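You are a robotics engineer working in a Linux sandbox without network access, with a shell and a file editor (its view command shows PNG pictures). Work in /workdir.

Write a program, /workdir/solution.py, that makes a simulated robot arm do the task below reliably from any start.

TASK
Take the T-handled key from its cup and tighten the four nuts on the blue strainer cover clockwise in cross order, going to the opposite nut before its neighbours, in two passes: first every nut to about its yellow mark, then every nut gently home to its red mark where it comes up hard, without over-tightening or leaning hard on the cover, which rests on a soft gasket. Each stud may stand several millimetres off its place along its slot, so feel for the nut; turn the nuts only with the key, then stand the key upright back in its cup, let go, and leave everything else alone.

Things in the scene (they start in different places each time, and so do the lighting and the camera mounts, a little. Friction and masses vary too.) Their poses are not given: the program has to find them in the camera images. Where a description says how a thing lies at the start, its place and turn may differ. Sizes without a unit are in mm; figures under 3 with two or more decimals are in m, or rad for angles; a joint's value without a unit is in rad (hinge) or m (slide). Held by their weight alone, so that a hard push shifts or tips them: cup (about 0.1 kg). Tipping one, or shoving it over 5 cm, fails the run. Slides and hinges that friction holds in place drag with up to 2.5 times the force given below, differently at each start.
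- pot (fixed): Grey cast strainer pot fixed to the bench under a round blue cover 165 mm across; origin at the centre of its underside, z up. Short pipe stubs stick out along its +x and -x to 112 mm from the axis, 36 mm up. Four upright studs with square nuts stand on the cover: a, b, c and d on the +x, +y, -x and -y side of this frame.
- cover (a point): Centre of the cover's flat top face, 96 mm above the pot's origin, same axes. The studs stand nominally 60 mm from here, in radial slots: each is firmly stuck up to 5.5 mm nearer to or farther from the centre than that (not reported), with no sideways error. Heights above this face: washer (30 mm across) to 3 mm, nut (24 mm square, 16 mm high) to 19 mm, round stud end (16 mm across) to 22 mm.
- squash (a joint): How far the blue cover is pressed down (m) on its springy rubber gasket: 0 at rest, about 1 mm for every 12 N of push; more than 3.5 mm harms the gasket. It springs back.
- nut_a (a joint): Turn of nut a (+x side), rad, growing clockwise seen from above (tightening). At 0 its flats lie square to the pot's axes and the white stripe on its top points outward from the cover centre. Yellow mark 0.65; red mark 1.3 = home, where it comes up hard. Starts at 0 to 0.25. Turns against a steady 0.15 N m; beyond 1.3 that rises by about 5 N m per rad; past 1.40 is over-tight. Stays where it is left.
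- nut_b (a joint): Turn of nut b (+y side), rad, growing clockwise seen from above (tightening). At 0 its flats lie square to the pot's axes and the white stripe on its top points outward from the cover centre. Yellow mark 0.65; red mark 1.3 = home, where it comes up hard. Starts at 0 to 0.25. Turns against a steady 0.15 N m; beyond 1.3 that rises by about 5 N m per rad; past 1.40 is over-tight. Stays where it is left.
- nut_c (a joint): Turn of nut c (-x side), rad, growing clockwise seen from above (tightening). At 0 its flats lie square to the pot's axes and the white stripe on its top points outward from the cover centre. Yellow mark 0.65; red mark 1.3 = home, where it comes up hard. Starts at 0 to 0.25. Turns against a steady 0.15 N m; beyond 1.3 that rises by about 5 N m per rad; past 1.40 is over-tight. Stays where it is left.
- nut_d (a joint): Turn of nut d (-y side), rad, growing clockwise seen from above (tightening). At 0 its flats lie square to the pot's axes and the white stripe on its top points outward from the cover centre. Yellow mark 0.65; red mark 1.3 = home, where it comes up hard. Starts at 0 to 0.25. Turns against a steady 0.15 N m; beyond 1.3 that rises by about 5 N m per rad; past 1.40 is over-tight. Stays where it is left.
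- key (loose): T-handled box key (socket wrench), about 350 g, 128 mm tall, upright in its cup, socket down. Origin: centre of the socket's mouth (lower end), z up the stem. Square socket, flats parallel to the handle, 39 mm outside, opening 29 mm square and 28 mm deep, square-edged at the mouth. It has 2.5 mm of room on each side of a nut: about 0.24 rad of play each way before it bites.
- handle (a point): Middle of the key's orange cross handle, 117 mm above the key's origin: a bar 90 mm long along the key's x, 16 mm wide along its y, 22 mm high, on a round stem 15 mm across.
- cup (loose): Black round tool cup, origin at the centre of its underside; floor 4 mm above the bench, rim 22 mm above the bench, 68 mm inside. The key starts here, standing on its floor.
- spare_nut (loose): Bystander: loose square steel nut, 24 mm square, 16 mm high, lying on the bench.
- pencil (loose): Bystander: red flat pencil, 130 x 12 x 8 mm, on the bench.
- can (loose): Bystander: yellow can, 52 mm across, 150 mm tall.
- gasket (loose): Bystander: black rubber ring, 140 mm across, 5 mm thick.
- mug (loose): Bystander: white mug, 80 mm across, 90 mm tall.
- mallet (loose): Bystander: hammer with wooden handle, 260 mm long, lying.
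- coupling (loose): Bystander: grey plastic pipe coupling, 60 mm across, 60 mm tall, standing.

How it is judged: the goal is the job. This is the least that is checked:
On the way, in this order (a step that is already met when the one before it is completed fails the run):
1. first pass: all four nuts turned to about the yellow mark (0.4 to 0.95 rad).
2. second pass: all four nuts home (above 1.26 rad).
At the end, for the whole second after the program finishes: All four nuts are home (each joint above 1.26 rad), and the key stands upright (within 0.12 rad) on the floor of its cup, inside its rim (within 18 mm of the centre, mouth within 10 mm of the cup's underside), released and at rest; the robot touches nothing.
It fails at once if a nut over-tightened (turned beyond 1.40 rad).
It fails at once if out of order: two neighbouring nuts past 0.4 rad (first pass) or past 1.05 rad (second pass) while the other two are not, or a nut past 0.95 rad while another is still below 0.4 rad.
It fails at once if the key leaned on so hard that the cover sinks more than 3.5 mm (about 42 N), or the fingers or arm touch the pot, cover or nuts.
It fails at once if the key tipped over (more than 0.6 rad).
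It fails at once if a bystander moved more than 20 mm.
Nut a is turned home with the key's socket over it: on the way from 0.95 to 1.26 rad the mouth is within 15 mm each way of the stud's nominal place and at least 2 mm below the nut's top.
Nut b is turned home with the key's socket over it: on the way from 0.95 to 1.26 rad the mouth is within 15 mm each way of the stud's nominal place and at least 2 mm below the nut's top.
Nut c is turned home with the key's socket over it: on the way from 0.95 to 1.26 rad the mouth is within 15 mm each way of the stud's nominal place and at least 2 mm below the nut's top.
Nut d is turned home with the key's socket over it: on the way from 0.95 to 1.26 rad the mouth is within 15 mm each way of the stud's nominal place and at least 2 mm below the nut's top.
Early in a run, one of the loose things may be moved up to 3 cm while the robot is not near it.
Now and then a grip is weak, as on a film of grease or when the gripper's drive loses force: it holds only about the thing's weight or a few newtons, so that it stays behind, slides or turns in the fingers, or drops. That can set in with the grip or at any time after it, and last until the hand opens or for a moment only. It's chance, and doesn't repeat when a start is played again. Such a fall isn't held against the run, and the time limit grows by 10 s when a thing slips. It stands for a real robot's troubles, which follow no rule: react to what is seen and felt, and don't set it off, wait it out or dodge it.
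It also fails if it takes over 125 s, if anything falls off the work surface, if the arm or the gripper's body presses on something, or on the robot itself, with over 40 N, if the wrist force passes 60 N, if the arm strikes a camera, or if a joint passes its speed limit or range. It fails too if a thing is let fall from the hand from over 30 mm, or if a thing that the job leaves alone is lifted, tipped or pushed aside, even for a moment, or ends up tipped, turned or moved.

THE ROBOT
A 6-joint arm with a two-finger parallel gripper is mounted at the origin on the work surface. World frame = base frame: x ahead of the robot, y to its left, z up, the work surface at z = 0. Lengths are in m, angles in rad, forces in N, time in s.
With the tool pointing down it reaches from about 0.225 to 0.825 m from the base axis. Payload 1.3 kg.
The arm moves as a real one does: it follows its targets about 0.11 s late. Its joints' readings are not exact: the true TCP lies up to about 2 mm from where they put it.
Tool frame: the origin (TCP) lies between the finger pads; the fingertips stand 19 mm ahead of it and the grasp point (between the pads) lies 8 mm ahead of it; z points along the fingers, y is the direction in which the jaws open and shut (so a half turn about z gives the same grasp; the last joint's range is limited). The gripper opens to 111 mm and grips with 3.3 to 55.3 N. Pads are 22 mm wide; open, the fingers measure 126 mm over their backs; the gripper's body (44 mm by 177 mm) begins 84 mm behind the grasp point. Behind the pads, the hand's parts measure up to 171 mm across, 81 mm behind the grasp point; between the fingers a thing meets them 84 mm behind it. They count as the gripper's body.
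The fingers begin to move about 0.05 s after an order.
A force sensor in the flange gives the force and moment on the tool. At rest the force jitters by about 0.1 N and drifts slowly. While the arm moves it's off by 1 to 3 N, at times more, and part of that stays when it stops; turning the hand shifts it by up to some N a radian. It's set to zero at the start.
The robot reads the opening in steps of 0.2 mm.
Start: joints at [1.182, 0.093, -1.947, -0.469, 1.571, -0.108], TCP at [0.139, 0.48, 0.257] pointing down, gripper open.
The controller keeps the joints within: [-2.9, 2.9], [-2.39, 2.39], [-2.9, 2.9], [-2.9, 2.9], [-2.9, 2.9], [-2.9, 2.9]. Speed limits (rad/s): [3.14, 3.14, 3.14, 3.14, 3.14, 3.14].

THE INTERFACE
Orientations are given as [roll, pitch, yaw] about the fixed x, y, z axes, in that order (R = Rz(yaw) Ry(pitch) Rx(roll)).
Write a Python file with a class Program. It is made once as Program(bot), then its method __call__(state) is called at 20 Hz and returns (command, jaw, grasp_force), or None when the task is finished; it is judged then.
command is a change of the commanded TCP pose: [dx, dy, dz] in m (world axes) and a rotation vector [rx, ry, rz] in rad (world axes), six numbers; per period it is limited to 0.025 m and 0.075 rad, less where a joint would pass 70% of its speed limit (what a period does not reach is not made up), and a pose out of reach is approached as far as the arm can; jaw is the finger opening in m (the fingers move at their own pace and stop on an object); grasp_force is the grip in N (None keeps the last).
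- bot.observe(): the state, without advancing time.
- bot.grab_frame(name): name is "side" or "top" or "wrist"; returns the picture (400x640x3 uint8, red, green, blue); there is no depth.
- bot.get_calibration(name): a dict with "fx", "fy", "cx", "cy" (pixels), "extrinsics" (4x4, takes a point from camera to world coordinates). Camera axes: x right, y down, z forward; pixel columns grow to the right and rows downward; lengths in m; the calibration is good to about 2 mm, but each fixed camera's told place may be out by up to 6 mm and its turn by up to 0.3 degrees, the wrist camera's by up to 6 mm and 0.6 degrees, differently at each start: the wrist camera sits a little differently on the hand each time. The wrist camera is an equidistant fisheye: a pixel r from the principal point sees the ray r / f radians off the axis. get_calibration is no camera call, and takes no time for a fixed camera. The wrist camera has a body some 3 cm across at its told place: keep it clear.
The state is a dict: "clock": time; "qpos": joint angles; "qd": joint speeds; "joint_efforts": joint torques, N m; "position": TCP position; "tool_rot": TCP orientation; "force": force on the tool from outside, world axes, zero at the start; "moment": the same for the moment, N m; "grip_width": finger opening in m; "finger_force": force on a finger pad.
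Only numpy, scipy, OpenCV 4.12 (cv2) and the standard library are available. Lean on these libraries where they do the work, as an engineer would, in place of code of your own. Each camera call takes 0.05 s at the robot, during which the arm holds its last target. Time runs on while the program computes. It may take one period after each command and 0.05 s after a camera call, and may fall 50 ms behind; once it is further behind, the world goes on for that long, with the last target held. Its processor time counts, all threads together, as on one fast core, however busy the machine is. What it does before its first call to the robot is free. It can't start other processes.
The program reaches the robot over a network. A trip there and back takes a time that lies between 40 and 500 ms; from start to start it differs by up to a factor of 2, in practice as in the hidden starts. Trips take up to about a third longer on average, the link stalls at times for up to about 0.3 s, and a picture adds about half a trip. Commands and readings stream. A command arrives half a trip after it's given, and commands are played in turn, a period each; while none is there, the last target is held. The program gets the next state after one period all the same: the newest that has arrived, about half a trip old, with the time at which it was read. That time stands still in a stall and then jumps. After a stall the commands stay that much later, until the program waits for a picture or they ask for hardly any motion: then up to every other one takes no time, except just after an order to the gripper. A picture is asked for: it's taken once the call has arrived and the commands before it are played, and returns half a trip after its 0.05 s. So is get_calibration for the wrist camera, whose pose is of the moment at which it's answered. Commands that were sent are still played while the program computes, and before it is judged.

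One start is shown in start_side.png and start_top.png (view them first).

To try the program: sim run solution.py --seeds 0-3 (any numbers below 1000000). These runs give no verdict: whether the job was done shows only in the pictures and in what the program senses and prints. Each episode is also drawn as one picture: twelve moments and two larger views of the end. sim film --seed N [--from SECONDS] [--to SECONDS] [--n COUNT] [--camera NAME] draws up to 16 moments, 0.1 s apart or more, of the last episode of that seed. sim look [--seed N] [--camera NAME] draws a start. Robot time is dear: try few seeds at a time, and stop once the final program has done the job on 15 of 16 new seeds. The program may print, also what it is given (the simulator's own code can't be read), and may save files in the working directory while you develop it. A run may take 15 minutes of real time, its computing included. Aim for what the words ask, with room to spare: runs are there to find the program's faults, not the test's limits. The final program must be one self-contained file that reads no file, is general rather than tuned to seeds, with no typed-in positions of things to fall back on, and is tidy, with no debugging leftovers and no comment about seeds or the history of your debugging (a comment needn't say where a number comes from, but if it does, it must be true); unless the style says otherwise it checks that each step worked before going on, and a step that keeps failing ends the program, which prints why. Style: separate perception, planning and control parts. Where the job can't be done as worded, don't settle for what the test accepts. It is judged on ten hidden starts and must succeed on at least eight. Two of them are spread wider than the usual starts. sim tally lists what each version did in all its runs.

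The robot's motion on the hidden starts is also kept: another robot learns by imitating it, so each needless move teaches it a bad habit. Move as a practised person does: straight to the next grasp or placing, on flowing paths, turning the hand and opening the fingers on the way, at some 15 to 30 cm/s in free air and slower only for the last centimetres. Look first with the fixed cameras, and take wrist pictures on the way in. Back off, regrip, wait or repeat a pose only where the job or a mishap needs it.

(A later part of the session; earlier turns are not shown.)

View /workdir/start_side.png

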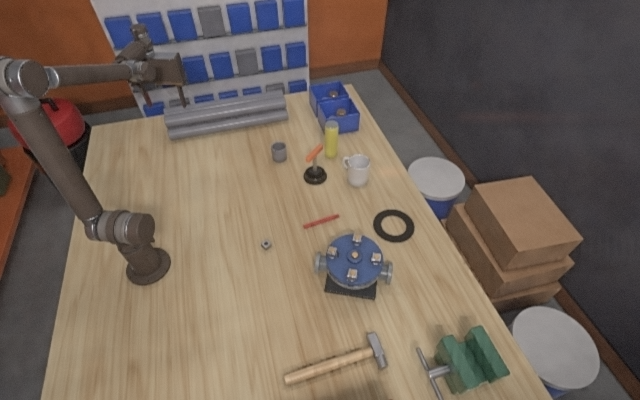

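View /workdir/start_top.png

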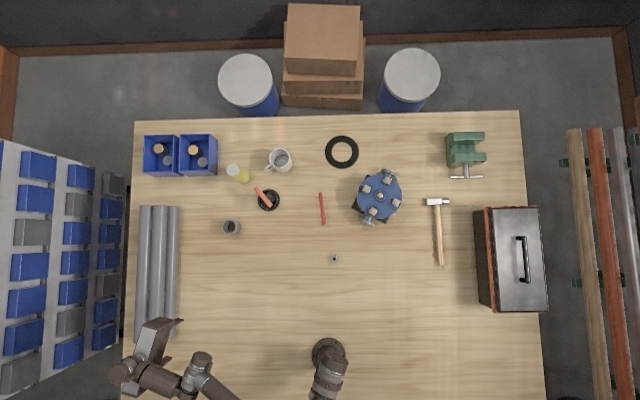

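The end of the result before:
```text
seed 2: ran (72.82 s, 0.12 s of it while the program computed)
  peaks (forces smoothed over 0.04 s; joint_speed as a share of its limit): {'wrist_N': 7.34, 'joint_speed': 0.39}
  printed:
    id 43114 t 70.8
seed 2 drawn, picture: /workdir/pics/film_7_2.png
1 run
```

```bash
cd /workdir; cat > show.py <<'E'
import pickle,sys,numpy as np
np.set_printoptions(precision=1,suppress=True,linewidth=220)
log,pics,cal,lens,told=pickle.load(open(f'data/r_{sys.argv[1]}.pkl','rb'))
if len(sys.argv)==2:
    for n,im,s,w,x in pics:
        if x: print('%.1f'%s['clock'],w[-14:],'mnt',x[0][:6]*1e3,'jit',x[0][6:9]*1e3,'pot',x[0][12:20]*1e3,'key',x[0][20:26]*1e3,'cup',x[0][26:]*1e3,' '.join('%.2f'%v for v in x[1]))
    p=None
    for t,s,*_ in log:
        if t!=p: print('%.1f %s;'%(s['clock'],t),end=' '); p=t
else:
    a,b,k=float(sys.argv[2]),float(sys.argv[3]),int(sys.argv[4])
    for t,s,p,m,y0 in [l for l in log if a<=l[1]['clock']<=b][::k]:
        print('%.2f'%s['clock'],t[-22:].ljust(22),'cmd',p[:3]*1e3,'%.3f'%(y0-p[3]),'meas',m[:3]*1e3,'%.3f'%(y0-m[3]),'F',s['force'],'M %.2f %.2f %.3f'%tuple(s['moment']),'w %.1f %.0f'%(s['grip_width']*1e3,s['finger_force']))
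E
python3 show.py 43114
```

View /workdir/pics/film_7_2.png

```text
0.7 ain/run/survey mnt [0. 0. 0. 0. 0. 0.] jit [0. 0. 0.] pot [538.  140.    0.   -3.6   0.    0.    0.    0. ] key [0. 0. 0. 0. 0. 0.] cup [0. 0.] 0.12 0.12 0.12 0.12
5.0 /run/fetch_key mnt [-1.3 -4.2 -3.3  2.6 -1.5 -5. ] jit [-0.  -0.   0.2] pot [538.  140.    0.   -3.6   0.    0.    0.    0. ] key [ 602.2 -168.8  121.3   -0.     0.1   56.8] cup [ 606.2 -167.6] 0.12 0.12 0.12 0.12
10.0 carry_to_cover mnt [-0.9 -4.9 -3.4 -1.5 -4.2 -6. ] jit [ 0.  -0.   0.2] pot [532.7 145.4  -0.5   8.4   2.1  -1.   -3.4  -1.7] key [-0.8  0.  -3.3 -1.1 -7.1 -1.3] cup [ 605.5 -167.2] 0.22 0.11 0.17 0.26
16.1 ain/run/hop_to mnt [-0.7 -4.9 -3.4 -1.1 -5.5 -6.3] jit [-0.  -0.1 -0.1] pot [532.8 145.7  -0.3   8.2   2.   -1.   -3.4  -1.6] key [-0.9  0.1 -3.3 -2.4 -9.4 -1.2] cup [ 605.6 -167. ] 0.22 0.11 0.65 0.25
21.2 ain/run/hop_to mnt [-0.7 -4.8 -3.4 -0.9 -5.6 -6.7] jit [ 0.2 -0.6 -0.2] pot [532.8 146.2  -0.1  10.2   2.   -1.   -3.4  -1.6] key [-0.8  0.  -3.5 -3.1  7.7 -2.1] cup [ 605.6 -166.9] 0.60 0.13 0.65 0.25
26.4 ain/run/hop_to mnt [-0.7 -4.9 -3.3 -1.1 -5.6 -6.2] jit [-0.3  1.  -0.2] pot [532.9 145.6   0.2   9.    2.   -1.   -3.4  -1.7] key [-0.8  0.1 -3.5 -2.4 -4.3 -2.6] cup [ 605.6 -167. ] 0.59 0.13 0.58 0.59
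31.6 ain/run/hop_to mnt [-0.8 -5.2 -3.1 -3.6 -5.2 -7.6] jit [-1.2  1.4  0.3] pot [532.6 145.1  -0.1  10.9   2.1  -1.   -3.4  -1.7] key [-1.   0.  -3.7 -3.5  1.8 -2. ] cup [ 605.1 -167. ] 0.58 0.59 0.58 0.61
40.6 ain/run/hop_to mnt [-0.9 -5.1 -3.2 -2.8 -4.7 -8.5] jit [-0.1 -1.   0.2] pot [532.9 145.2  -0.1  12.1   2.   -1.   -3.4  -1.7] key [-0.6  0.1 -3.5 -5.6 -3.6 -0.5] cup [ 605.2 -167. ] 0.58 0.59 1.30 0.58
49.6 ain/run/hop_to mnt [-0.9 -5.  -3.2 -2.3 -5.  -8.3] jit [ 1.1 -0.8 -0.4] pot [532.9 145.6   0.1  12.6   2.   -1.   -3.4  -1.7] key [-0.5  0.1 -3.2 -6.1 -5.7 -1.7] cup [ 605.3 -166.9] 1.29 0.60 1.30 0.58
58.0 ain/run/hop_to mnt [-0.9 -4.9 -3.4 -1.4 -4.7 -8.4] jit [ 0.6 -0.7  0.3] pot [533.  145.7  -0.   12.2   2.   -1.   -3.3  -1.7] key [-0.7  0.1 -3.5 -6.2  0.9 -0.8] cup [ 605.5 -167. ] 1.33 0.60 1.29 1.31
67.6 n/put_key_back mnt [-0.9 -4.9 -3.4 -1.3 -4.7 -8.4] jit [-0.  0. -0.] pot [533.  145.7  -0.   12.2   2.   -1.   -3.3  -1.7] key [-0.7  0.1 -3.5 -6.2  0.8 -0.8] cup [ 599.6 -170.4] 1.33 1.30 1.29 1.31
71.3 n/put_key_back mnt [-0.9 -4.9 -3.4 -1.3 -4.7 -8.4] jit [0. 0. 0.] pot [533.  145.7  -0.   12.2   2.   -1.   -3.3  -1.7] key [-0.7  0.1 -3.5 -6.2  0.8 -0.8] cup [ 599.6 -170.4] 1.33 1.30 1.29 1.31
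0.0 fetch_key/glide; 4.2 fetch_key/look/hold; 4.4 fetch_key/glide; 5.9 fetch_key/hold_until; 6.5 carry_to_cover/glide; 9.2 carry_to_cover/look/hold; 9.4 carry_to_cover/glide; 10.6 seat/lower; 12.4 turn_to_yellow/glide; 13.4 turn_to_yellow/hold; 13.5 hop_to/glide; 15.4 hop_to/look/hold; 15.6 seat/lower; 17.6 turn_to_yellow/glide; 18.6 turn_to_yellow/hold; 18.7 hop_to/glide; 20.4 hop_to/look/hold; 20.6 seat/lower; 22.7 turn_to_yellow/glide; 23.6 turn_to_yellow/hold; 23.8 hop_to/glide; 25.7 hop_to/look/hold; 25.9 seat/lower; 28.1 turn_to_yellow/glide; 29.1 turn_to_yellow/hold; 29.2 hop_to/glide; 30.9 hop_to/look/hold; 31.1 seat/lower; 33.0 turn_home/turn_home; 37.8 hop_to/glide; 39.8 hop_to/look/hold; 40.0 seat/lower; 42.1 turn_home/turn_home; 47.0 hop_to/glide; 48.9 hop_to/look/hold; 49.1 seat/lower; 51.0 turn_home/turn_home; 55.4 hop_to/glide; 57.3 hop_to/look/hold; 57.5 seat/lower; 59.4 turn_home/turn_home; 63.5 put_key_back/glide; 66.8 put_key_back/look/hold; 67.0 put_key_back/glide; 68.5 put_key_back/lower; 69.5 put_key_back/hold; 69.8 put_key_back/glide; 70.6 put_key_back/look/hold; 70.8 ;
```

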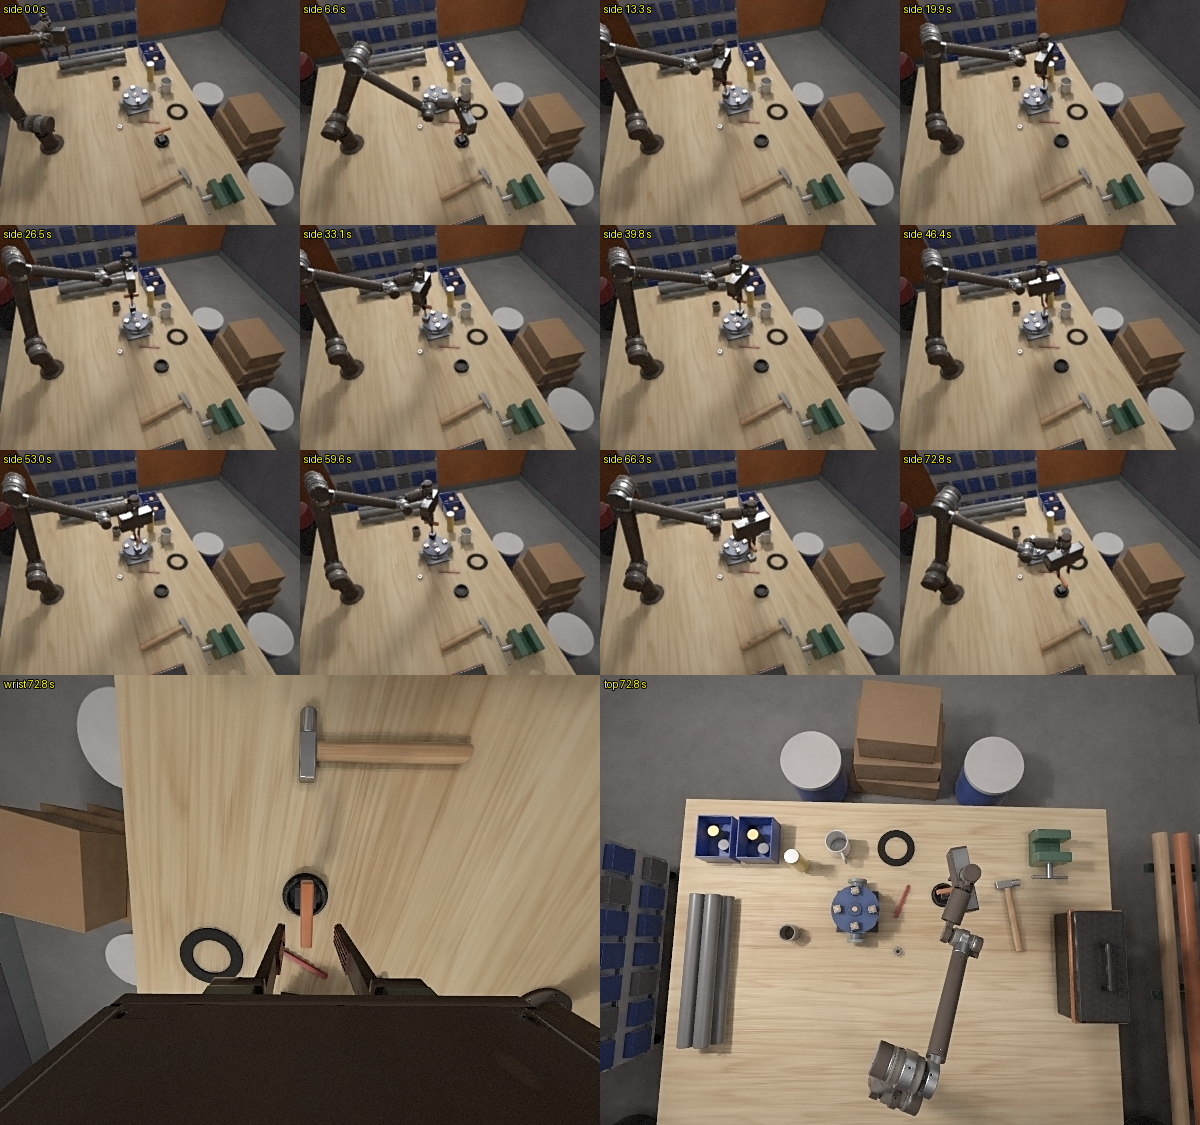

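```bash
cd /workdir; python3 show.py 43114 6.3 8 2; echo; python3 show.py 43114 10.4 18 2; echo;  python3 show.py 43114 40 49.2 2; python3 show.py 43114 68.4 70.5 2
```

```text
6.34 fetch_key/hold_until   cmd [ 602.2 -168.8  124. ] -0.057 meas [ 602.6 -168.8  124.6] -0.057 F [-1.4 -1.4 -0. ] M 0.00 -0.01 -0.008 w 34.5 0
6.42 fetch_key/hold_until   cmd [ 602.2 -168.8  124. ] -0.057 meas [ 602.7 -168.8  124.6] -0.058 F [-1.3 -1.4  0. ] M 0.01 -0.02 -0.034 w 24.0 0
6.53 carry_to_cover/glide   cmd [ 601.8 -168.8    6.8] -0.060 meas [ 602.4 -168.9    4.3] -0.061 F [-1.5 -1.6 -0.1] M 0.01 -0.04 -0.020 w 15.8 55
6.63 carry_to_cover/glide   cmd [ 601.8 -168.8   14.5] -0.060 meas [ 602.4 -168.9    4.4] -0.061 F [-1.5 -1.5  0.1] M -0.00 -0.07 -0.018 w 15.8 55
6.73 carry_to_cover/glide   cmd [ 601.8 -168.8   23.1] -0.060 meas [ 602.4 -168.9    4.3] -0.061 F [-1.4 -1.6  0.3] M -0.01 -0.07 -0.025 w 15.8 55
6.83 carry_to_cover/glide   cmd [ 601.8 -168.8   32.6] -0.060 meas [ 602.4 -168.9    4.4] -0.061 F [-1.3 -1.5  0.4] M -0.02 -0.09 -0.025 w 15.8 55
6.92 carry_to_cover/glide   cmd [ 601.8 -168.8   43.2] -0.060 meas [ 602.4 -168.9    4.4] -0.061 F [-1.1 -1.4  0.5] M -0.02 -0.07 -0.019 w 15.8 55
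7.03 carry_to_cover/glide   cmd [ 601.8 -168.8   55.3] -0.060 meas [ 601.  -168.4    4.3] -0.061 F [ 0.1 -1.6  1.9] M -0.17 -0.49 -0.032 w 15.8 55
7.13 carry_to_cover/glide   cmd [ 601.8 -168.8   69.5] -0.060 meas [ 594.4 -166.3    5.1] -0.061 F [-0.8 -1.1 -3.5] M -0.06 -0.13 -0.024 w 15.8 55
7.22 carry_to_cover/glide   cmd [ 601.8 -168.8   85.9] -0.060 meas [ 593.8 -166.6   12.7] -0.061 F [-2.1 -1.  -4. ] M 0.00 0.01 -0.024 w 15.8 55
7.33 carry_to_cover/glide   cmd [ 601.1 -167.4  101. ] -0.060 meas [ 598.8 -168.3   29.1] -0.061 F [-1.8 -0.7 -3.2] M 0.00 -0.08 -0.031 w 15.8 55
7.42 carry_to_cover/glide   cmd [ 597.8 -161.1  113.8] -0.056 meas [ 599.9 -168.7   41.1] -0.061 F [-2.  -2.  -3.4] M 0.02 -0.03 -0.023 w 15.8 55
7.53 carry_to_cover/glide   cmd [ 591.4 -148.9  125.4] -0.048 meas [ 600.  -168.7   55. ] -0.061 F [-1.3 -1.5 -2.9] M 0.01 -0.03 -0.021 w 15.8 55
7.63 carry_to_cover/glide   cmd [ 581.4 -129.7  135.2] -0.037 meas [ 599.8 -168.7   69.3] -0.061 F [-1.5 -1.3 -3.5] M 0.02 -0.02 -0.029 w 15.8 55
7.73 carry_to_cover/glide   cmd [ 568.9 -105.9  142.1] -0.023 meas [ 600.1 -168.8   85.6] -0.061 F [-1.8 -1.2 -3.4] M -0.01 -0.05 -0.021 w 15.8 55
7.83 carry_to_cover/glide   cmd [555.7 -80.7 146.4] -0.008 meas [ 598.9 -168.2  100.9] -0.057 F [-1.6 -3.  -2.7] M -0.03 -0.07 -0.025 w 15.8 55
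7.91 carry_to_cover/glide   cmd [542.1 -54.8 148.8] 0.008 meas [ 595.9 -164.2  110.5] -0.053 F [-2.3 -2.5 -2.7] M -0.02 -0.04 -0.018 w 15.8 55

10.43 carry_to_cover/glide   cmd [475.1 144.8 131. ] 0.164 meas [440.5 140.8 137.6] 0.137 F [-2.1 -1.2 -1.9] M 0.01 -0.02 -0.023 w 15.8 55
10.55 carry_to_cover/glide   cmd [476.1 144.9 128. ] 0.165 meas [440.8 141.3 133.5] 0.140 F [-2.9 -0.9 -3.8] M -0.00 0.11 -0.023 w 15.8 55
10.64 seat/lower             cmd [476.1 144.9 124. ] 0.165 meas [450.3 142.4 134.6] 0.146 F [-1.8 -0.8 -3.4] M 0.01 -0.01 -0.033 w 15.8 55
10.74 seat/lower             cmd [476.1 144.9 120.5] 0.165 meas [462.  143.2 135.1] 0.154 F [-1.5 -0.9 -2.6] M 0.01 -0.09 -0.020 w 15.8 55
10.84 seat/lower             cmd [476.1 144.9 118.7] 0.165 meas [468.9 143.4 132.4] 0.160 F [-2.3 -1.6 -2.8] M 0.00 -0.04 -0.020 w 15.8 55
10.94 seat/lower             cmd [476.1 144.9 117.8] 0.165 meas [473.4 143.6 129.2] 0.164 F [-1.9 -1.3 -2.8] M 0.01 -0.08 -0.022 w 15.8 55
11.04 seat/lower             cmd [476.1 144.9 116.1] 0.165 meas [476.1 143.9 127.4] 0.164 F [-2.3 -1.  -2.9] M -0.00 -0.02 -0.037 w 15.8 55
11.14 seat/lower             cmd [476.1 144.9 116.1] 0.165 meas [480.1 145.  127.2] 0.165 F [-1.8 -0.7 -2.4] M 0.02 -0.09 -0.024 w 15.8 55
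11.24 seat/lower             cmd [476.1 144.9 116.1] 0.165 meas [479.1 145.  123.4] 0.165 F [-2.3 -1.2 -2.5] M -0.01 -0.01 -0.015 w 15.8 55
11.34 seat/lower             cmd [476.1 144.9 115. ] 0.165 meas [477.6 144.9 120.2] 0.165 F [-2.2 -1.2 -3. ] M -0.00 0.00 -0.025 w 15.8 55
11.43 seat/lower             cmd [476.1 144.9 113.7] 0.165 meas [477.4 144.9 119.1] 0.165 F [-2.1 -0.7 -2.3] M 0.01 -0.01 -0.046 w 15.8 55
11.54 seat/lower             cmd [476.1 144.9 113.1] 0.165 meas [476.6 144.8 117. ] 0.165 F [-2.1 -1.3 -2.8] M -0.00 -0.02 -0.026 w 15.8 55
11.64 seat/lower             cmd [476.1 144.9 112.8] 0.165 meas [476.4 144.7 116.4] 0.165 F [-2.1 -0.7 -3. ] M -0.01 -0.02 -0.028 w 15.8 55
11.74 seat/lower             cmd [476.1 144.9 112.6] 0.165 meas [476.5 144.8 116.4] 0.165 F [-2.1 -0.9 -2.6] M 0.01 -0.02 -0.019 w 15.8 55
11.84 seat/lower             cmd [476.1 144.9 112.6] 0.165 meas [476.5 144.9 115.2] 0.165 F [-1.7 -1.1 -2.6] M 0.02 -0.02 -0.013 w 15.8 55
11.94 seat/lower             cmd [476.1 144.9 112. ] 0.165 meas [476.  144.6 113.6] 0.165 F [-1.9 -1.2 -2.6] M -0.00 -0.02 -0.026 w 15.8 55
12.04 seat/lower             cmd [476.1 144.9 111.3] 0.165 meas [476.2 144.7 113.1] 0.165 F [-1.9 -1.2 -2.6] M 0.00 -0.02 -0.022 w 15.8 55
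12.14 seat/lower             cmd [476.1 144.9 110.8] 0.165 meas [476.1 144.7 112.8] 0.165 F [-1.9 -1.  -2.8] M 0.00 -0.03 -0.018 w 15.8 55
12.23 seat/lower             cmd [476.1 144.9 110.5] 0.165 meas [476.2 144.7 112.7] 0.165 F [-1.7 -1.2 -2.5] M 0.00 -0.01 -0.017 w 15.8 55
12.33 seat/lower             cmd [476.1 144.9 110.3] 0.165 meas [476.2 144.8 112.6] 0.165 F [-1.7 -1.1 -2.7] M 0.01 -0.04 -0.021 w 15.8 55
12.44 turn_to_yellow/glide   cmd [476.1 144.9 109.3] 0.190 meas [476.1 144.8 111.9] 0.165 F [-1.7 -1.2 -2.7] M -0.00 -0.02 -0.027 w 15.8 55
12.54 turn_to_yellow/glide   cmd [476.1 144.9 107.2] 0.263 meas [476.1 144.8 111.3] 0.165 F [-2.  -1.1 -2.7] M -0.01 -0.02 -0.019 w 15.8 55
12.65 turn_to_yellow/glide   cmd [476.1 144.9 105.4] 0.370 meas [476.1 144.8 110.8] 0.165 F [-2.1 -1.2 -2.6] M -0.00 -0.02 -0.024 w 15.8 55
12.74 turn_to_yellow/glide   cmd [476.1 144.9 104.3] 0.479 meas [476.1 144.8 110.6] 0.165 F [-2.  -1.1 -2.6] M 0.00 0.01 -0.037 w 15.8 55
12.83 turn_to_yellow/glide   cmd [476.1 144.9 103.6] 0.588 meas [476.2 144.8 110.3] 0.169 F [-2.1 -0.9 -2.2] M -0.02 -0.02 -0.020 w 15.8 55
12.93 turn_to_yellow/glide   cmd [476.1 144.9 103.2] 0.694 meas [476.3 144.8 109.4] 0.196 F [-2.4 -1.  -2.4] M -0.02 -0.03 -0.035 w 15.8 55
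13.03 turn_to_yellow/glide   cmd [476.1 144.9 103.1] 0.780 meas [476.1 145.  107.2] 0.271 F [-2.2 -0.7 -2.9] M 0.01 -0.01 -0.029 w 15.8 55
13.14 turn_to_yellow/glide   cmd [476.1 144.9 103. ] 0.841 meas [476.5 144.  105.6] 0.375 F [-1.7 -0.8 -2.1] M 0.04 -0.17 -0.006 w 15.8 55
13.24 turn_to_yellow/glide   cmd [476.1 144.9 103. ] 0.878 meas [477.  144.2 105.1] 0.474 F [-2.5 -0.5 -1.4] M -0.01 0.04 0.330 w 15.8 55
13.34 turn_to_yellow/glide   cmd [476.1 144.9 103. ] 0.890 meas [477.2 144.1 104.9] 0.582 F [-3.5 -0.9 -0.3] M -0.08 0.29 0.314 w 15.8 55
13.45 turn_to_yellow/hold    cmd [476.1 144.9 103. ] 0.890 meas [477.3 144.1 104.8] 0.690 F [-5.  -0.9  1.3] M -0.14 0.48 0.314 w 15.8 55
13.54 hop_to/glide           cmd [476.1 144.9 103.3] 0.865 meas [477.3 144.1 104.8] 0.764 F [-5.3 -0.6  1.8] M -0.18 0.59 0.296 w 15.8 55
13.64 hop_to/glide           cmd [476.1 144.9 104.6] 0.792 meas [477.3 144.1 104.7] 0.822 F [-4.6 -1.   2.4] M -0.22 0.68 0.310 w 15.8 55
13.73 hop_to/glide           cmd [476.1 144.9 106.9] 0.717 meas [477.3 144.1 104.7] 0.855 F [-5.3 -1.   2.3] M -0.23 0.69 0.302 w 15.8 55
13.84 hop_to/glide           cmd [476.1 144.9 110.5] 0.675 meas [477.3 144.2 104.6] 0.876 F [-5.  -1.4  2.8] M -0.27 0.71 0.296 w 15.8 55
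13.95 hop_to/glide           cmd [476.1 144.9 115.1] 0.658 meas [477.3 144.2 104.5] 0.878 F [-5.2 -1.2  3.1] M -0.33 0.69 0.268 w 15.8 55
14.04 hop_to/glide           cmd [476.1 144.9 121. ] 0.651 meas [476.9 144.2 104. ] 0.851 F [-3.7 -0.7 -0.5] M -0.20 0.21 0.046 w 15.8 55
14.14 hop_to/glide           cmd [476.5 144.9 127.1] 0.648 meas [476.2 144.1 103.5] 0.786 F [-2.  -0.2 -1.8] M -0.01 -0.12 -0.011 w 15.8 55
14.24 hop_to/glide           cmd [482.1 145.  131.9] 0.628 meas [474.7 143.9 102.9] 0.721 F [-0.6  0.2 -2.8] M 0.15 -0.80 -0.013 w 15.8 55
14.34 hop_to/glide           cmd [492.7 145.1 135.1] 0.589 meas [473.8 143.8 103.5] 0.683 F [ 1.6  0.8 -4.8] M 0.21 -1.23 0.021 w 15.8 55
14.43 hop_to/glide           cmd [505.1 145.2 136.8] 0.544 meas [473.6 143.7 107.3] 0.667 F [ 1.3 -0.1 -4.4] M 0.22 -1.13 0.019 w 15.8 55
14.53 hop_to/glide           cmd [518.7 145.3 137.7] 0.494 meas [473.8 143.6 115. ] 0.661 F [-1.9 -0.1 -3.6] M 0.07 -0.47 -0.019 w 15.8 55
14.62 hop_to/glide           cmd [533.1 145.4 138. ] 0.441 meas [474.7 141.  122. ] 0.654 F [-3.6 -0.3 -2.9] M -0.01 0.04 -0.016 w 15.8 55
14.74 hop_to/glide           cmd [548.3 145.5 137.9] 0.385 meas [482.7 142.1 132.2] 0.625 F [-4.5 -0.9 -2.2] M -0.01 0.18 -0.032 w 15.8 55
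14.83 hop_to/glide           cmd [563.2 145.7 137.3] 0.331 meas [494.  144.4 138.9] 0.586 F [-3.5 -0.5 -2. ] M 0.00 -0.00 -0.044 w 15.8 55
14.93 hop_to/glide           cmd [575.4 145.8 136.2] 0.286 meas [504.5 146.6 140.2] 0.537 F [-3.8 -0.6 -3.4] M -0.01 0.03 -0.034 w 15.8 55
15.04 hop_to/glide           cmd [584.9 145.8 134.5] 0.251 meas [518.7 148.7 141.4] 0.480 F [-3.3 -1.1 -2.5] M -0.02 0.00 -0.037 w 15.8 55
15.14 hop_to/glide           cmd [591.3 145.9 132.2] 0.228 meas [532.9 150.5 141.7] 0.427 F [-2.5 -0.5 -2.2] M -0.01 -0.02 -0.006 w 15.8 55
15.23 hop_to/glide           cmd [594.5 145.9 129.4] 0.216 meas [546.8 150.8 141.6] 0.376 F [-2.4 -0.8 -2.5] M -0.00 -0.03 -0.024 w 15.8 55
15.34 hop_to/glide           cmd [594.8 145.9 128. ] 0.215 meas [562.5 150.2 140.9] 0.320 F [-2.2 -0.4 -2. ] M -0.00 -0.05 -0.025 w 15.8 55
15.43 hop_to/look/hold       cmd [594.8 145.9 128. ] 0.215 meas [573.7 149.1 139.8] 0.280 F [-2.3 -1.  -2.4] M -0.00 -0.06 -0.034 w 15.8 55
15.54 hop_to/look/hold       cmd [594.8 145.9 128. ] 0.215 meas [583.7 149.1 137.9] 0.244 F [-2.5 -1.  -2.9] M 0.01 -0.05 -0.032 w 15.8 55
16.19 seat/lower             cmd [594.9 146.  124. ] 0.215 meas [594.8 145.5 128. ] 0.214 F [-2.2 -0.6 -2.4] M -0.01 -0.02 -0.027 w 15.8 55
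16.28 seat/lower             cmd [594.9 146.1 120. ] 0.215 meas [594.9 145.5 128. ] 0.214 F [-2.2 -0.7 -2.7] M -0.01 -0.02 -0.025 w 15.8 55
16.38 seat/lower             cmd [594.9 146.1 116.3] 0.215 meas [595.  145.5 128. ] 0.214 F [-2.4 -0.7 -2.4] M -0.02 -0.04 -0.030 w 15.8 55
16.49 seat/lower             cmd [594.9 146.2 114.4] 0.215 meas [595.  145.5 128. ] 0.214 F [-2.3 -0.8 -2.7] M -0.00 -0.00 -0.031 w 15.8 55
16.59 seat/lower             cmd [594.9 146.2 113.8] 0.215 meas [596.5 145.9 127.7] 0.214 F [-2.2 -0.9 -2.3] M 0.00 -0.03 -0.031 w 15.8 55
16.70 seat/lower             cmd [594.9 146.2 113.8] 0.215 meas [598.9 146.5 126.3] 0.214 F [-2.1 -0.8 -2.3] M 0.01 -0.09 -0.022 w 15.8 55
16.79 seat/lower             cmd [594.9 146.2 113.8] 0.215 meas [598.5 146.5 123. ] 0.214 F [-2.2 -1.3 -2.6] M -0.00 -0.04 -0.024 w 15.8 55
16.79 seat/lower             cmd [594.9 146.2 113.8] 0.215 meas [598.5 146.5 123. ] 0.214 F [-2.2 -1.3 -2.6] M -0.00 -0.04 -0.024 w 15.8 55
16.99 seat/lower             cmd [594.9 146.2 113.1] 0.215 meas [595.8 146.3 115.3] 0.214 F [-1.8 -1.1 -3. ] M -0.00 -0.03 -0.029 w 15.8 55
17.09 seat/lower             cmd [594.9 146.2 112.6] 0.215 meas [595.5 146.2 114.5] 0.214 F [-2.1 -1.  -2.8] M -0.00 -0.03 -0.022 w 15.8 55
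17.19 seat/lower             cmd [594.9 146.2 112.2] 0.215 meas [595.4 146.2 114.3] 0.214 F [-2.2 -1.  -2.8] M 0.01 -0.03 -0.018 w 15.8 55
17.29 seat/lower             cmd [594.9 146.2 112. ] 0.215 meas [595.2 146.2 114.2] 0.214 F [-2.1 -0.9 -2.9] M -0.00 -0.04 -0.026 w 15.8 55
17.39 seat/lower             cmd [594.9 146.2 111.7] 0.215 meas [595.  146.2 114. ] 0.214 F [-2.2 -0.9 -2.8] M -0.02 -0.01 -0.019 w 15.8 55
17.49 seat/lower             cmd [594.9 146.2 111.5] 0.215 meas [595.  146.2 113.7] 0.214 F [-2.2 -1.1 -3. ] M -0.01 -0.01 -0.035 w 15.8 55
17.57 seat/lower             cmd [594.9 146.2 111.1] 0.215 meas [595.  146.3 113. ] 0.214 F [-1.8 -0.8 -2.9] M 0.01 -0.03 -0.028 w 15.8 55
17.69 turn_to_yellow/glide   cmd [594.9 146.2 109.8] 0.241 meas [594.8 146.2 112.1] 0.214 F [-2.1 -1.1 -2.8] M -0.01 -0.01 -0.017 w 15.8 55
17.79 turn_to_yellow/glide   cmd [594.9 146.2 107.5] 0.316 meas [594.9 146.2 112. ] 0.214 F [-2.2 -1.1 -2.6] M -0.02 -0.02 -0.030 w 15.8 55
17.89 turn_to_yellow/glide   cmd [594.9 146.2 105.5] 0.424 meas [594.8 146.3 111.7] 0.214 F [-2.2 -0.8 -2.9] M 0.01 -0.02 -0.039 w 15.8 55
17.98 turn_to_yellow/glide   cmd [594.9 146.2 104.3] 0.533 meas [594.9 146.2 111.6] 0.214 F [-2.2 -1.1 -2.5] M -0.01 -0.03 -0.036 w 15.8 55

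40.00 seat/lower             cmd [595.2 145.3 126.2] 0.580 meas [594.9 144.5 128.3] 0.580 F [-3.1 -0.6 -2.6] M 0.02 -0.04 -0.017 w 15.8 55
40.69 seat/lower             cmd [595.1 145.7 122.2] 0.580 meas [595.1 144.7 128.3] 0.580 F [-3.  -0.4 -2.9] M -0.00 -0.01 -0.035 w 15.8 55
40.80 seat/lower             cmd [595.  145.8 118.2] 0.580 meas [595.2 144.7 128.2] 0.580 F [-2.9 -0.3 -3. ] M -0.01 -0.02 -0.033 w 15.8 55
40.90 seat/lower             cmd [595.  145.9 115.3] 0.580 meas [595.3 144.7 128.2] 0.580 F [-2.9 -0.4 -3. ] M -0.01 -0.02 -0.026 w 15.8 55
41.00 seat/lower             cmd [595.  146.  113.9] 0.580 meas [595.6 144.8 128.2] 0.580 F [-3.1 -0.5 -2.5] M -0.01 0.01 -0.026 w 15.8 55
41.10 seat/lower             cmd [595.  146.  113.9] 0.580 meas [597.3 145.5 127.3] 0.579 F [-3.3 -0.9 -2.9] M -0.02 0.00 -0.021 w 15.8 55
41.21 seat/lower             cmd [594.9 146.  113.9] 0.580 meas [599.4 146.3 125.8] 0.579 F [-2.7 -1.  -1.5] M -0.00 -0.04 -0.041 w 15.8 55
41.30 seat/lower             cmd [594.9 146.  113.9] 0.580 meas [597.7 146.2 120.8] 0.579 F [-2.8 -0.7 -2.8] M -0.01 -0.01 -0.034 w 15.8 55
41.40 seat/lower             cmd [594.9 146.  113.2] 0.580 meas [596.  146.1 116.2] 0.579 F [-3.  -0.4 -3. ] M -0.00 0.02 -0.018 w 15.8 55
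41.50 seat/lower             cmd [594.9 146.  112.8] 0.580 meas [595.8 146.1 114.9] 0.579 F [-2.6 -0.6 -2.9] M -0.01 -0.02 -0.022 w 15.8 55
41.60 seat/lower             cmd [594.9 146.  112.4] 0.580 meas [595.5 146.2 114.5] 0.579 F [-2.5 -0.5 -2.7] M -0.01 -0.02 -0.027 w 15.8 55
41.68 seat/lower             cmd [594.9 146.  112.2] 0.580 meas [595.4 146.1 114.4] 0.579 F [-2.6 -0.5 -2.6] M -0.01 -0.01 -0.018 w 15.8 55
41.77 seat/lower             cmd [594.9 146.  111.9] 0.580 meas [595.1 146.  114.2] 0.579 F [-2.9 -0.5 -2.9] M -0.01 0.01 -0.032 w 15.8 55
41.90 seat/lower             cmd [594.9 146.  111.7] 0.580 meas [595.2 145.9 113.8] 0.579 F [-3.  -0.6 -2.6] M -0.02 -0.00 -0.028 w 15.8 55
42.00 seat/lower             cmd [594.9 146.  111.1] 0.580 meas [595.1 145.1 112.8] 0.580 F [-3.  -0.4 -2.6] M -0.01 -0.00 -0.032 w 15.8 55
42.10 turn_home/turn_home    cmd [594.9 146.  108.4] 0.587 meas [595.1 144.4 112.3] 0.580 F [-3.  -0.3 -2.6] M -0.00 -0.01 -0.044 w 15.8 55
42.20 turn_home/turn_home    cmd [594.9 146.  105.7] 0.625 meas [595.3 144.1 112.1] 0.580 F [-2.6 -0.6 -2.6] M -0.03 -0.03 -0.032 w 15.8 55
42.30 turn_home/turn_home    cmd [594.9 146.  104.3] 0.692 meas [595.1 144.8 111.9] 0.580 F [-2.8 -0.6 -2.1] M -0.01 -0.01 -0.036 w 15.8 55
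42.40 turn_home/turn_home    cmd [594.9 146.  103.6] 0.772 meas [595.1 145.  111.6] 0.580 F [-2.6 -0.7 -2.3] M -0.02 -0.03 -0.030 w 15.8 55
42.50 turn_home/turn_home    cmd [594.9 146.  103.3] 0.852 meas [595.2 145.4 111. ] 0.580 F [-2.5 -0.7 -2.3] M -0.02 -0.00 -0.027 w 15.8 55
42.60 turn_home/turn_home    cmd [594.9 146.  103.2] 0.932 meas [595.3 145.5 108.4] 0.595 F [-2.4 -0.7 -2.6] M -0.02 -0.02 -0.028 w 15.8 55
42.69 turn_home/turn_home    cmd [594.9 146.  103.1] 1.012 meas [594.4 145.4 105.2] 0.632 F [-3.2 -1.2 -3.1] M -0.01 -0.01 -0.024 w 15.8 55
42.80 turn_home/turn_home    cmd [594.9 146.  103. ] 1.092 meas [594.7 145.5 104. ] 0.704 F [-2.9 -0.1 -2.8] M 0.00 -0.03 -0.033 w 15.8 55
42.89 turn_home/turn_home    cmd [594.9 146.  103. ] 1.172 meas [594.7 145.6 103.4] 0.774 F [-2.2 -0.6 -2.5] M -0.00 -0.01 -0.038 w 15.8 55
43.00 turn_home/turn_home    cmd [594.9 146.  103. ] 1.252 meas [594.9 145.3 103.1] 0.856 F [-3.  -0.7 -2.5] M -0.06 -0.01 0.166 w 15.8 55
43.10 turn_home/turn_home    cmd [594.9 146.  103. ] 1.332 meas [594.9 145.4 103.1] 0.932 F [-3.9 -0.6 -1.3] M -0.11 0.12 0.317 w 15.8 55
43.20 turn_home/turn_home    cmd [594.9 146.  103. ] 1.375 meas [594.9 145.5 103. ] 1.012 F [-3.9 -0.3 -1.1] M -0.17 0.17 0.308 w 15.8 55
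43.30 turn_home/turn_home    cmd [594.9 146.  103. ] 1.395 meas [594.9 145.5 102.9] 1.092 F [-4.1 -0.3 -0.6] M -0.15 0.27 0.324 w 15.8 55
43.40 turn_home/turn_home    cmd [594.9 146.  103. ] 1.403 meas [594.9 145.5 102.9] 1.172 F [-4.   0.  -0.5] M -0.16 0.37 0.329 w 15.8 55
43.50 turn_home/turn_home    cmd [594.9 146.  103. ] 1.407 meas [594.9 145.5 102.9] 1.252 F [-4.9 -0.3 -0. ] M -0.14 0.47 0.326 w 15.8 55
43.60 turn_home/turn_home    cmd [594.9 146.  103. ] 1.409 meas [594.9 145.6 102.8] 1.322 F [-5.1  0.1  0.2] M -0.15 0.52 0.311 w 15.8 55
43.67 turn_home/turn_home    cmd [594.9 146.  103. ] 1.409 meas [594.9 145.6 102.8] 1.356 F [-5.4  0.6  0.3] M -0.13 0.54 0.315 w 15.8 55
43.77 turn_home/turn_home    cmd [594.9 146.  103. ] 1.423 meas [594.9 145.6 102.8] 1.383 F [-5.1  0.6  0.8] M -0.13 0.60 0.316 w 15.8 55
43.80 turn_home/turn_home    cmd [594.9 146.  103. ] 1.433 meas [594.9 145.6 102.8] 1.387 F [-5.   0.6  0.6] M -0.15 0.61 0.321 w 15.8 55
43.98 turn_home/turn_home    cmd [594.9 146.  103. ] 1.443 meas [594.9 145.6 102.8] 1.404 F [-5.4  0.3  0.7] M -0.13 0.65 0.316 w 15.8 55
44.09 turn_home/turn_home    cmd [594.9 146.  103. ] 1.453 meas [595.  145.6 102.8] 1.407 F [-5.1  0.2  0.7] M -0.13 0.66 0.321 w 15.8 55
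44.20 turn_home/turn_home    cmd [594.9 146.  103. ] 1.458 meas [594.9 145.6 102.7] 1.408 F [-5.4  0.2  0.5] M -0.14 0.65 0.317 w 15.8 55
44.29 turn_home/turn_home    cmd [594.9 146.  103. ] 1.460 meas [594.9 145.6 102.7] 1.409 F [-5.3  0.2  0.5] M -0.12 0.67 0.301 w 15.8 55
44.38 turn_home/turn_home    cmd [594.9 146.  103. ] 1.465 meas [595.  145.6 102.7] 1.416 F [-5.5  0.5  0.7] M -0.11 0.67 0.314 w 15.8 55
44.50 turn_home/turn_home    cmd [594.9 146.  103. ] 1.473 meas [594.9 145.6 102.7] 1.428 F [-5.7  0.4  1. ] M -0.11 0.70 0.318 w 15.8 55
44.58 turn_home/turn_home    cmd [594.9 146.  103. ] 1.482 meas [595.  145.7 102.7] 1.436 F [-6.   0.6  0.9] M -0.12 0.70 0.316 w 15.8 55
44.70 turn_home/turn_home    cmd [594.9 146.  103. ] 1.492 meas [594.9 145.7 102.7] 1.448 F [-5.6  0.8  0.9] M -0.14 0.71 0.315 w 15.8 55
44.79 turn_home/turn_home    cmd [594.9 146.  103. ] 1.501 meas [594.9 145.7 102.7] 1.455 F [-5.6  0.8  1.2] M -0.13 0.70 0.313 w 15.8 55
44.90 turn_home/turn_home    cmd [594.9 146.  103. ] 1.507 meas [595.  145.6 102.7] 1.459 F [-6.1  0.6  1.2] M -0.12 0.72 0.318 w 15.8 55
45.00 turn_home/turn_home    cmd [594.9 146.  103. ] 1.512 meas [594.9 145.7 102.7] 1.463 F [-5.9  0.5  1. ] M -0.12 0.73 0.309 w 15.8 55
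45.10 turn_home/turn_home    cmd [594.9 146.  103. ] 1.518 meas [595.  145.7 102.7] 1.470 F [-5.9  0.8  1.2] M -0.12 0.74 0.323 w 15.8 55
45.17 turn_home/turn_home    cmd [594.9 146.  103. ] 1.524 meas [595.  145.7 102.7] 1.476 F [-5.9  0.7  1.2] M -0.11 0.74 0.302 w 15.8 55
45.30 turn_home/turn_home    cmd [594.9 146.  103. ] 1.532 meas [594.9 145.7 102.7] 1.488 F [-5.9  0.7  1.3] M -0.12 0.75 0.328 w 15.8 55
45.41 turn_home/turn_home    cmd [594.9 146.  103. ] 1.542 meas [594.9 145.7 102.7] 1.497 F [-6.   0.9  1.1] M -0.14 0.74 0.324 w 15.8 55
45.50 turn_home/turn_home    cmd [594.9 146.  103. ] 1.550 meas [594.9 145.7 102.7] 1.503 F [-6.   0.4  0.8] M -0.13 0.74 0.310 w 15.8 55
45.60 turn_home/turn_home    cmd [594.9 146.  103. ] 1.556 meas [594.9 145.7 102.7] 1.509 F [-5.6  0.2  0.9] M -0.14 0.73 0.318 w 15.8 55
45.70 turn_home/turn_home    cmd [594.9 146.  103. ] 1.563 meas [594.9 145.7 102.7] 1.514 F [-5.5  0.5  1.1] M -0.13 0.71 0.312 w 15.8 55
45.80 turn_home/turn_home    cmd [594.9 146.  103. ] 1.568 meas [594.9 145.7 102.7] 1.521 F [-5.9  0.4  1. ] M -0.13 0.72 0.319 w 15.8 55
45.90 turn_home/turn_home    cmd [594.9 146.  103. ] 1.575 meas [594.9 145.7 102.7] 1.528 F [-5.9  0.2  1.4] M -0.12 0.73 0.321 w 15.8 55
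46.01 turn_home/turn_home    cmd [594.9 146.  103. ] 1.583 meas [594.9 145.7 102.7] 1.537 F [-5.5  0.4  1.1] M -0.14 0.72 0.330 w 15.8 55
46.10 turn_home/turn_home    cmd [594.9 146.  103. ] 1.590 meas [594.9 145.7 102.6] 1.545 F [-5.7  0.6  1.4] M -0.13 0.73 0.336 w 15.8 55
46.20 turn_home/turn_home    cmd [594.9 146.  103. ] 1.598 meas [594.9 145.7 102.7] 1.553 F [-5.4  0.5  1.3] M -0.15 0.73 0.318 w 15.8 55
46.29 turn_home/turn_home    cmd [594.9 146.  103. ] 1.605 meas [594.9 145.7 102.6] 1.559 F [-5.6  0.4  1.2] M -0.15 0.73 0.317 w 15.8 55
46.40 turn_home/turn_home    cmd [594.9 146.  103. ] 1.612 meas [594.9 145.8 102.6] 1.565 F [-5.8  0.6  1.5] M -0.15 0.73 0.310 w 15.8 55
46.50 turn_home/turn_home    cmd [594.9 146.  103. ] 1.619 meas [594.9 145.8 102.7] 1.571 F [-5.3  0.6  1.5] M -0.16 0.73 0.309 w 15.8 55
46.60 turn_home/turn_home    cmd [594.9 146.  103. ] 1.625 meas [594.9 145.8 102.6] 1.579 F [-5.6  0.4  1.2] M -0.17 0.74 0.304 w 15.8 55
46.70 turn_home/turn_home    cmd [594.9 146.  103. ] 1.632 meas [594.9 145.8 102.6] 1.586 F [-5.7  0.6  1.3] M -0.20 0.75 0.325 w 15.8 55
46.79 turn_home/turn_home    cmd [594.9 146.  103. ] 1.639 meas [594.9 145.8 102.6] 1.593 F [-5.8  0.4  1.6] M -0.18 0.76 0.308 w 15.8 55
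46.90 turn_home/turn_home    cmd [594.9 146.  103. ] 1.643 meas [594.9 145.8 102.6] 1.600 F [-5.3  0.4  1.5] M -0.19 0.73 0.394 w 15.8 55
46.99 turn_home/turn_home    cmd [594.9 146.  103. ] 1.643 meas [594.9 145.8 102.6] 1.606 F [-5.4  0.3  1.3] M -0.18 0.72 0.447 w 15.8 55
47.09 hop_to/glide           cmd [594.9 146.  103.3] 1.618 meas [594.9 145.8 102.6] 1.612 F [-5.5  0.4  1.3] M -0.17 0.70 0.499 w 15.8 55
47.20 hop_to/glide           cmd [594.9 146.  104.6] 1.546 meas [594.8 145.8 102.5] 1.619 F [-5.7  0.4  1.1] M -0.19 0.69 0.555 w 15.8 55
47.30 hop_to/glide           cmd [594.9 146.  106.8] 1.471 meas [594.8 145.8 102.5] 1.626 F [-5.5  0.5  1.1] M -0.19 0.67 0.621 w 15.8 55
47.39 hop_to/glide           cmd [594.9 146.  110.4] 1.428 meas [594.8 145.8 102.5] 1.631 F [-5.4  0.3  1.2] M -0.19 0.67 0.667 w 15.8 55
47.50 hop_to/glide           cmd [594.9 146.  115. ] 1.412 meas [594.7 145.9 102.6] 1.638 F [-5.1  0.5  0.5] M -0.18 0.52 0.688 w 15.8 55
47.60 hop_to/glide           cmd [594.9 146.  120.9] 1.404 meas [594.7 145.8 102.6] 1.639 F [-4.8  0.3 -0. ] M -0.18 0.47 0.682 w 15.8 55
47.70 hop_to/glide           cmd [594.7 145.8 127. ] 1.400 meas [594.7 145.8 102.7] 1.617 F [-4.7  1.  -0.4] M -0.14 0.40 0.253 w 15.8 55
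47.78 hop_to/glide           cmd [592.  143.2 131.8] 1.364 meas [594.5 145.8 102.7] 1.567 F [-4.1  1.1 -2.5] M -0.11 0.17 0.022 w 15.8 55
47.90 hop_to/glide           cmd [585.9 137.3 135.3] 1.281 meas [593.5 145.6 103.4] 1.490 F [-2.   1.3 -2.8] M -0.02 -0.42 -0.005 w 15.8 55
48.00 hop_to/glide           cmd [577.8 129.5 137.2] 1.173 meas [592.8 145.2 105.8] 1.450 F [-0.7  0.8 -4.1] M 0.09 -0.74 0.002 w 15.8 55
48.10 hop_to/glide           cmd [569.6 121.6 137.9] 1.063 meas [592.8 144.8 111. ] 1.426 F [-0.9  0.4 -3.5] M 0.08 -0.52 0.005 w 15.8 55
48.20 hop_to/glide           cmd [561.5 113.8 138. ] 0.954 meas [592.5 144.2 117.8] 1.415 F [-4.   0.7 -4. ] M -0.01 0.02 -0.016 w 15.8 55
48.30 hop_to/glide           cmd [553.4 106.  137.6] 0.846 meas [593.1 144.3 125.1] 1.400 F [-3.   1.1 -2.5] M 0.00 -0.09 -0.013 w 15.8 55
48.39 hop_to/glide           cmd [546.4  99.3 136.8] 0.752 meas [591.  143.8 130.8] 1.359 F [-3.   0.9 -3.3] M -0.02 0.04 -0.011 w 15.8 55
48.49 hop_to/glide           cmd [540.9  94.  135.4] 0.678 meas [588.8 143.3 139.3] 1.277 F [-2.6  1.3 -1.5] M 0.01 -0.05 -0.019 w 15.8 55
48.60 hop_to/glide           cmd [536.8  90.1 133.4] 0.623 meas [579.9 137.4 141.8] 1.163 F [-2.5  1.  -3.8] M -0.03 -0.00 -0.024 w 15.8 55
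48.70 hop_to/glide           cmd [534.3  87.7 130.8] 0.590 meas [570.9 125.3 141.6] 1.056 F [-2.8  0.6 -3.6] M -0.15 -0.01 -0.019 w 15.8 55
48.80 hop_to/glide           cmd [533.6  87.  128.4] 0.580 meas [563.  118.2 141.9] 0.949 F [-2.3 -0.1 -3.7] M -0.00 -0.02 -0.036 w 15.8 55
48.90 hop_to/look/hold       cmd [533.6  87.  128. ] 0.580 meas [555.3 109.2 141.7] 0.843 F [-2.7  0.5 -3.2] M -0.02 0.01 -0.024 w 15.8 55
49.00 hop_to/look/hold       cmd [533.6  87.  128. ] 0.580 meas [548.6 102.1 140.9] 0.753 F [-3.5  0.3 -2.7] M -0.01 -0.01 -0.024 w 15.8 55
49.08 seat/lower             cmd [533.8  86.9 126.2] 0.581 meas [534.6  87.4 130.4] 0.583 F [-3.5  0.1 -2.6] M 0.00 0.00 -0.027 w 15.8 55
68.41 put_key_back/glide     cmd [ 599.6 -170.4   18. ] 1.396 meas [ 600.5 -170.    68. ] 1.396 F [-3.5  1.4 -3.3] M -0.02 -0.01 -0.017 w 15.8 55
68.51 put_key_back/lower     cmd [ 599.6 -170.4   14. ] 1.396 meas [ 598.4 -171.5   51.9] 1.396 F [-3.   0.7 -3.3] M -0.02 -0.00 -0.012 w 15.8 55
68.60 put_key_back/lower     cmd [ 599.6 -170.4   10.2] 1.396 meas [ 598.1 -172.1   39.9] 1.396 F [-3.4  0.7 -3.2] M -0.02 -0.02 -0.015 w 15.8 55
68.68 put_key_back/lower     cmd [ 599.6 -170.4    8.1] 1.396 meas [ 598.3 -171.7   31.1] 1.396 F [-3.7  1.1 -2.6] M -0.00 -0.02 -0.016 w 15.8 55
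68.81 put_key_back/lower     cmd [ 599.6 -170.4    5.7] 1.396 meas [ 598.7 -171.6   21.8] 1.396 F [-2.7  1.2 -3. ] M -0.01 -0.02 -0.008 w 15.8 55
68.92 put_key_back/lower     cmd [ 599.6 -170.4    3.5] 1.396 meas [ 599.2 -171.4   17.2] 1.396 F [-3.3  1.1 -2.7] M -0.01 -0.01 -0.011 w 15.8 55
68.99 put_key_back/lower     cmd [ 599.6 -170.4    2.5] 1.396 meas [ 599.7 -171.4   14.6] 1.396 F [-3.   0.7 -2.3] M -0.01 -0.02 -0.008 w 15.8 55
69.11 put_key_back/lower     cmd [ 599.6 -170.4    2. ] 1.396 meas [ 599.3 -171.1   10.1] 1.396 F [-3.3  1.  -2.8] M -0.01 -0.02 -0.019 w 15.8 55
69.21 put_key_back/lower     cmd [ 599.6 -170.4    1.7] 1.396 meas [ 599.4 -171.1    8.1] 1.396 F [-3.2  0.9 -2.6] M -0.00 -0.00 -0.009 w 15.8 55
69.30 put_key_back/lower     cmd [ 599.6 -170.4    1.6] 1.396 meas [ 599.8 -171.2    6.2] 1.396 F [-3.4  0.8 -2.6] M -0.02 -0.04 -0.025 w 15.8 55
69.40 put_key_back/lower     cmd [ 599.6 -170.4    1.6] 1.396 meas [ 599.9 -171.2    4.3] 1.396 F [-3.5  0.9 -2.4] M -0.02 -0.01 -0.016 w 15.8 55
69.50 put_key_back/hold      cmd [ 599.6 -170.4    1.5] 1.396 meas [ 600.6 -171.5    4.2] 1.396 F [-4.3  1.1  1. ] M 0.11 0.32 -0.009 w 15.8 55
69.61 put_key_back/hold      cmd [ 599.6 -170.4    1.5] 1.396 meas [ 600.9 -171.7    4.2] 1.396 F [-5.1  1.4  2.8] M 0.20 0.53 -0.019 w 15.8 55
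69.67 put_key_back/hold      cmd [ 599.6 -170.4    1.5] 1.396 meas [ 601.  -171.7    4.2] 1.396 F [-5.3  1.4  3.8] M 0.20 0.59 -0.037 w 15.8 55
69.80 put_key_back/glide     cmd [ 599.6 -170.4    4.4] 1.396 meas [ 601.2 -171.7    4.1] 1.396 F [-5.6  1.4  5.8] M 0.22 0.76 -0.024 w 15.8 55
69.91 put_key_back/glide     cmd [ 599.6 -170.4   13.2] 1.396 meas [ 601.3 -171.7    4.1] 1.396 F [-5.4  1.1  4.1] M 0.14 0.54 -0.014 w 16.0 15
70.01 put_key_back/glide     cmd [ 599.6 -170.4   27.6] 1.396 meas [ 599.6 -169.9    0.9] 1.396 F [-3.5  0.6 -0.5] M -0.01 0.02 -0.010 w 26.7 0
70.11 put_key_back/glide     cmd [ 599.6 -170.4   42.1] 1.396 meas [ 599.9 -170.1    1.1] 1.396 F [-3.1  0.7  0.1] M -0.02 -0.04 -0.015 w 42.0 0
70.21 put_key_back/glide     cmd [ 599.6 -170.4   53.7] 1.396 meas [ 599.7 -169.9    0.9] 1.396 F [-3.3  1.  -0.1] M 0.00 -0.02 -0.016 w 49.1 0
70.31 put_key_back/glide     cmd [ 599.6 -170.4   62.5] 1.396 meas [ 596.2 -168.6   -0.6] 1.396 F [-2.9  1.3 -0.2] M -0.01 -0.05 -0.028 w 49.9 0
70.41 put_key_back/glide     cmd [ 599.6 -170.4   68.3] 1.396 meas [ 592.5 -167.4    4.8] 1.396 F [-3.7  0.9 -0.9] M -0.01 -0.01 -0.023 w 49.9 0
```

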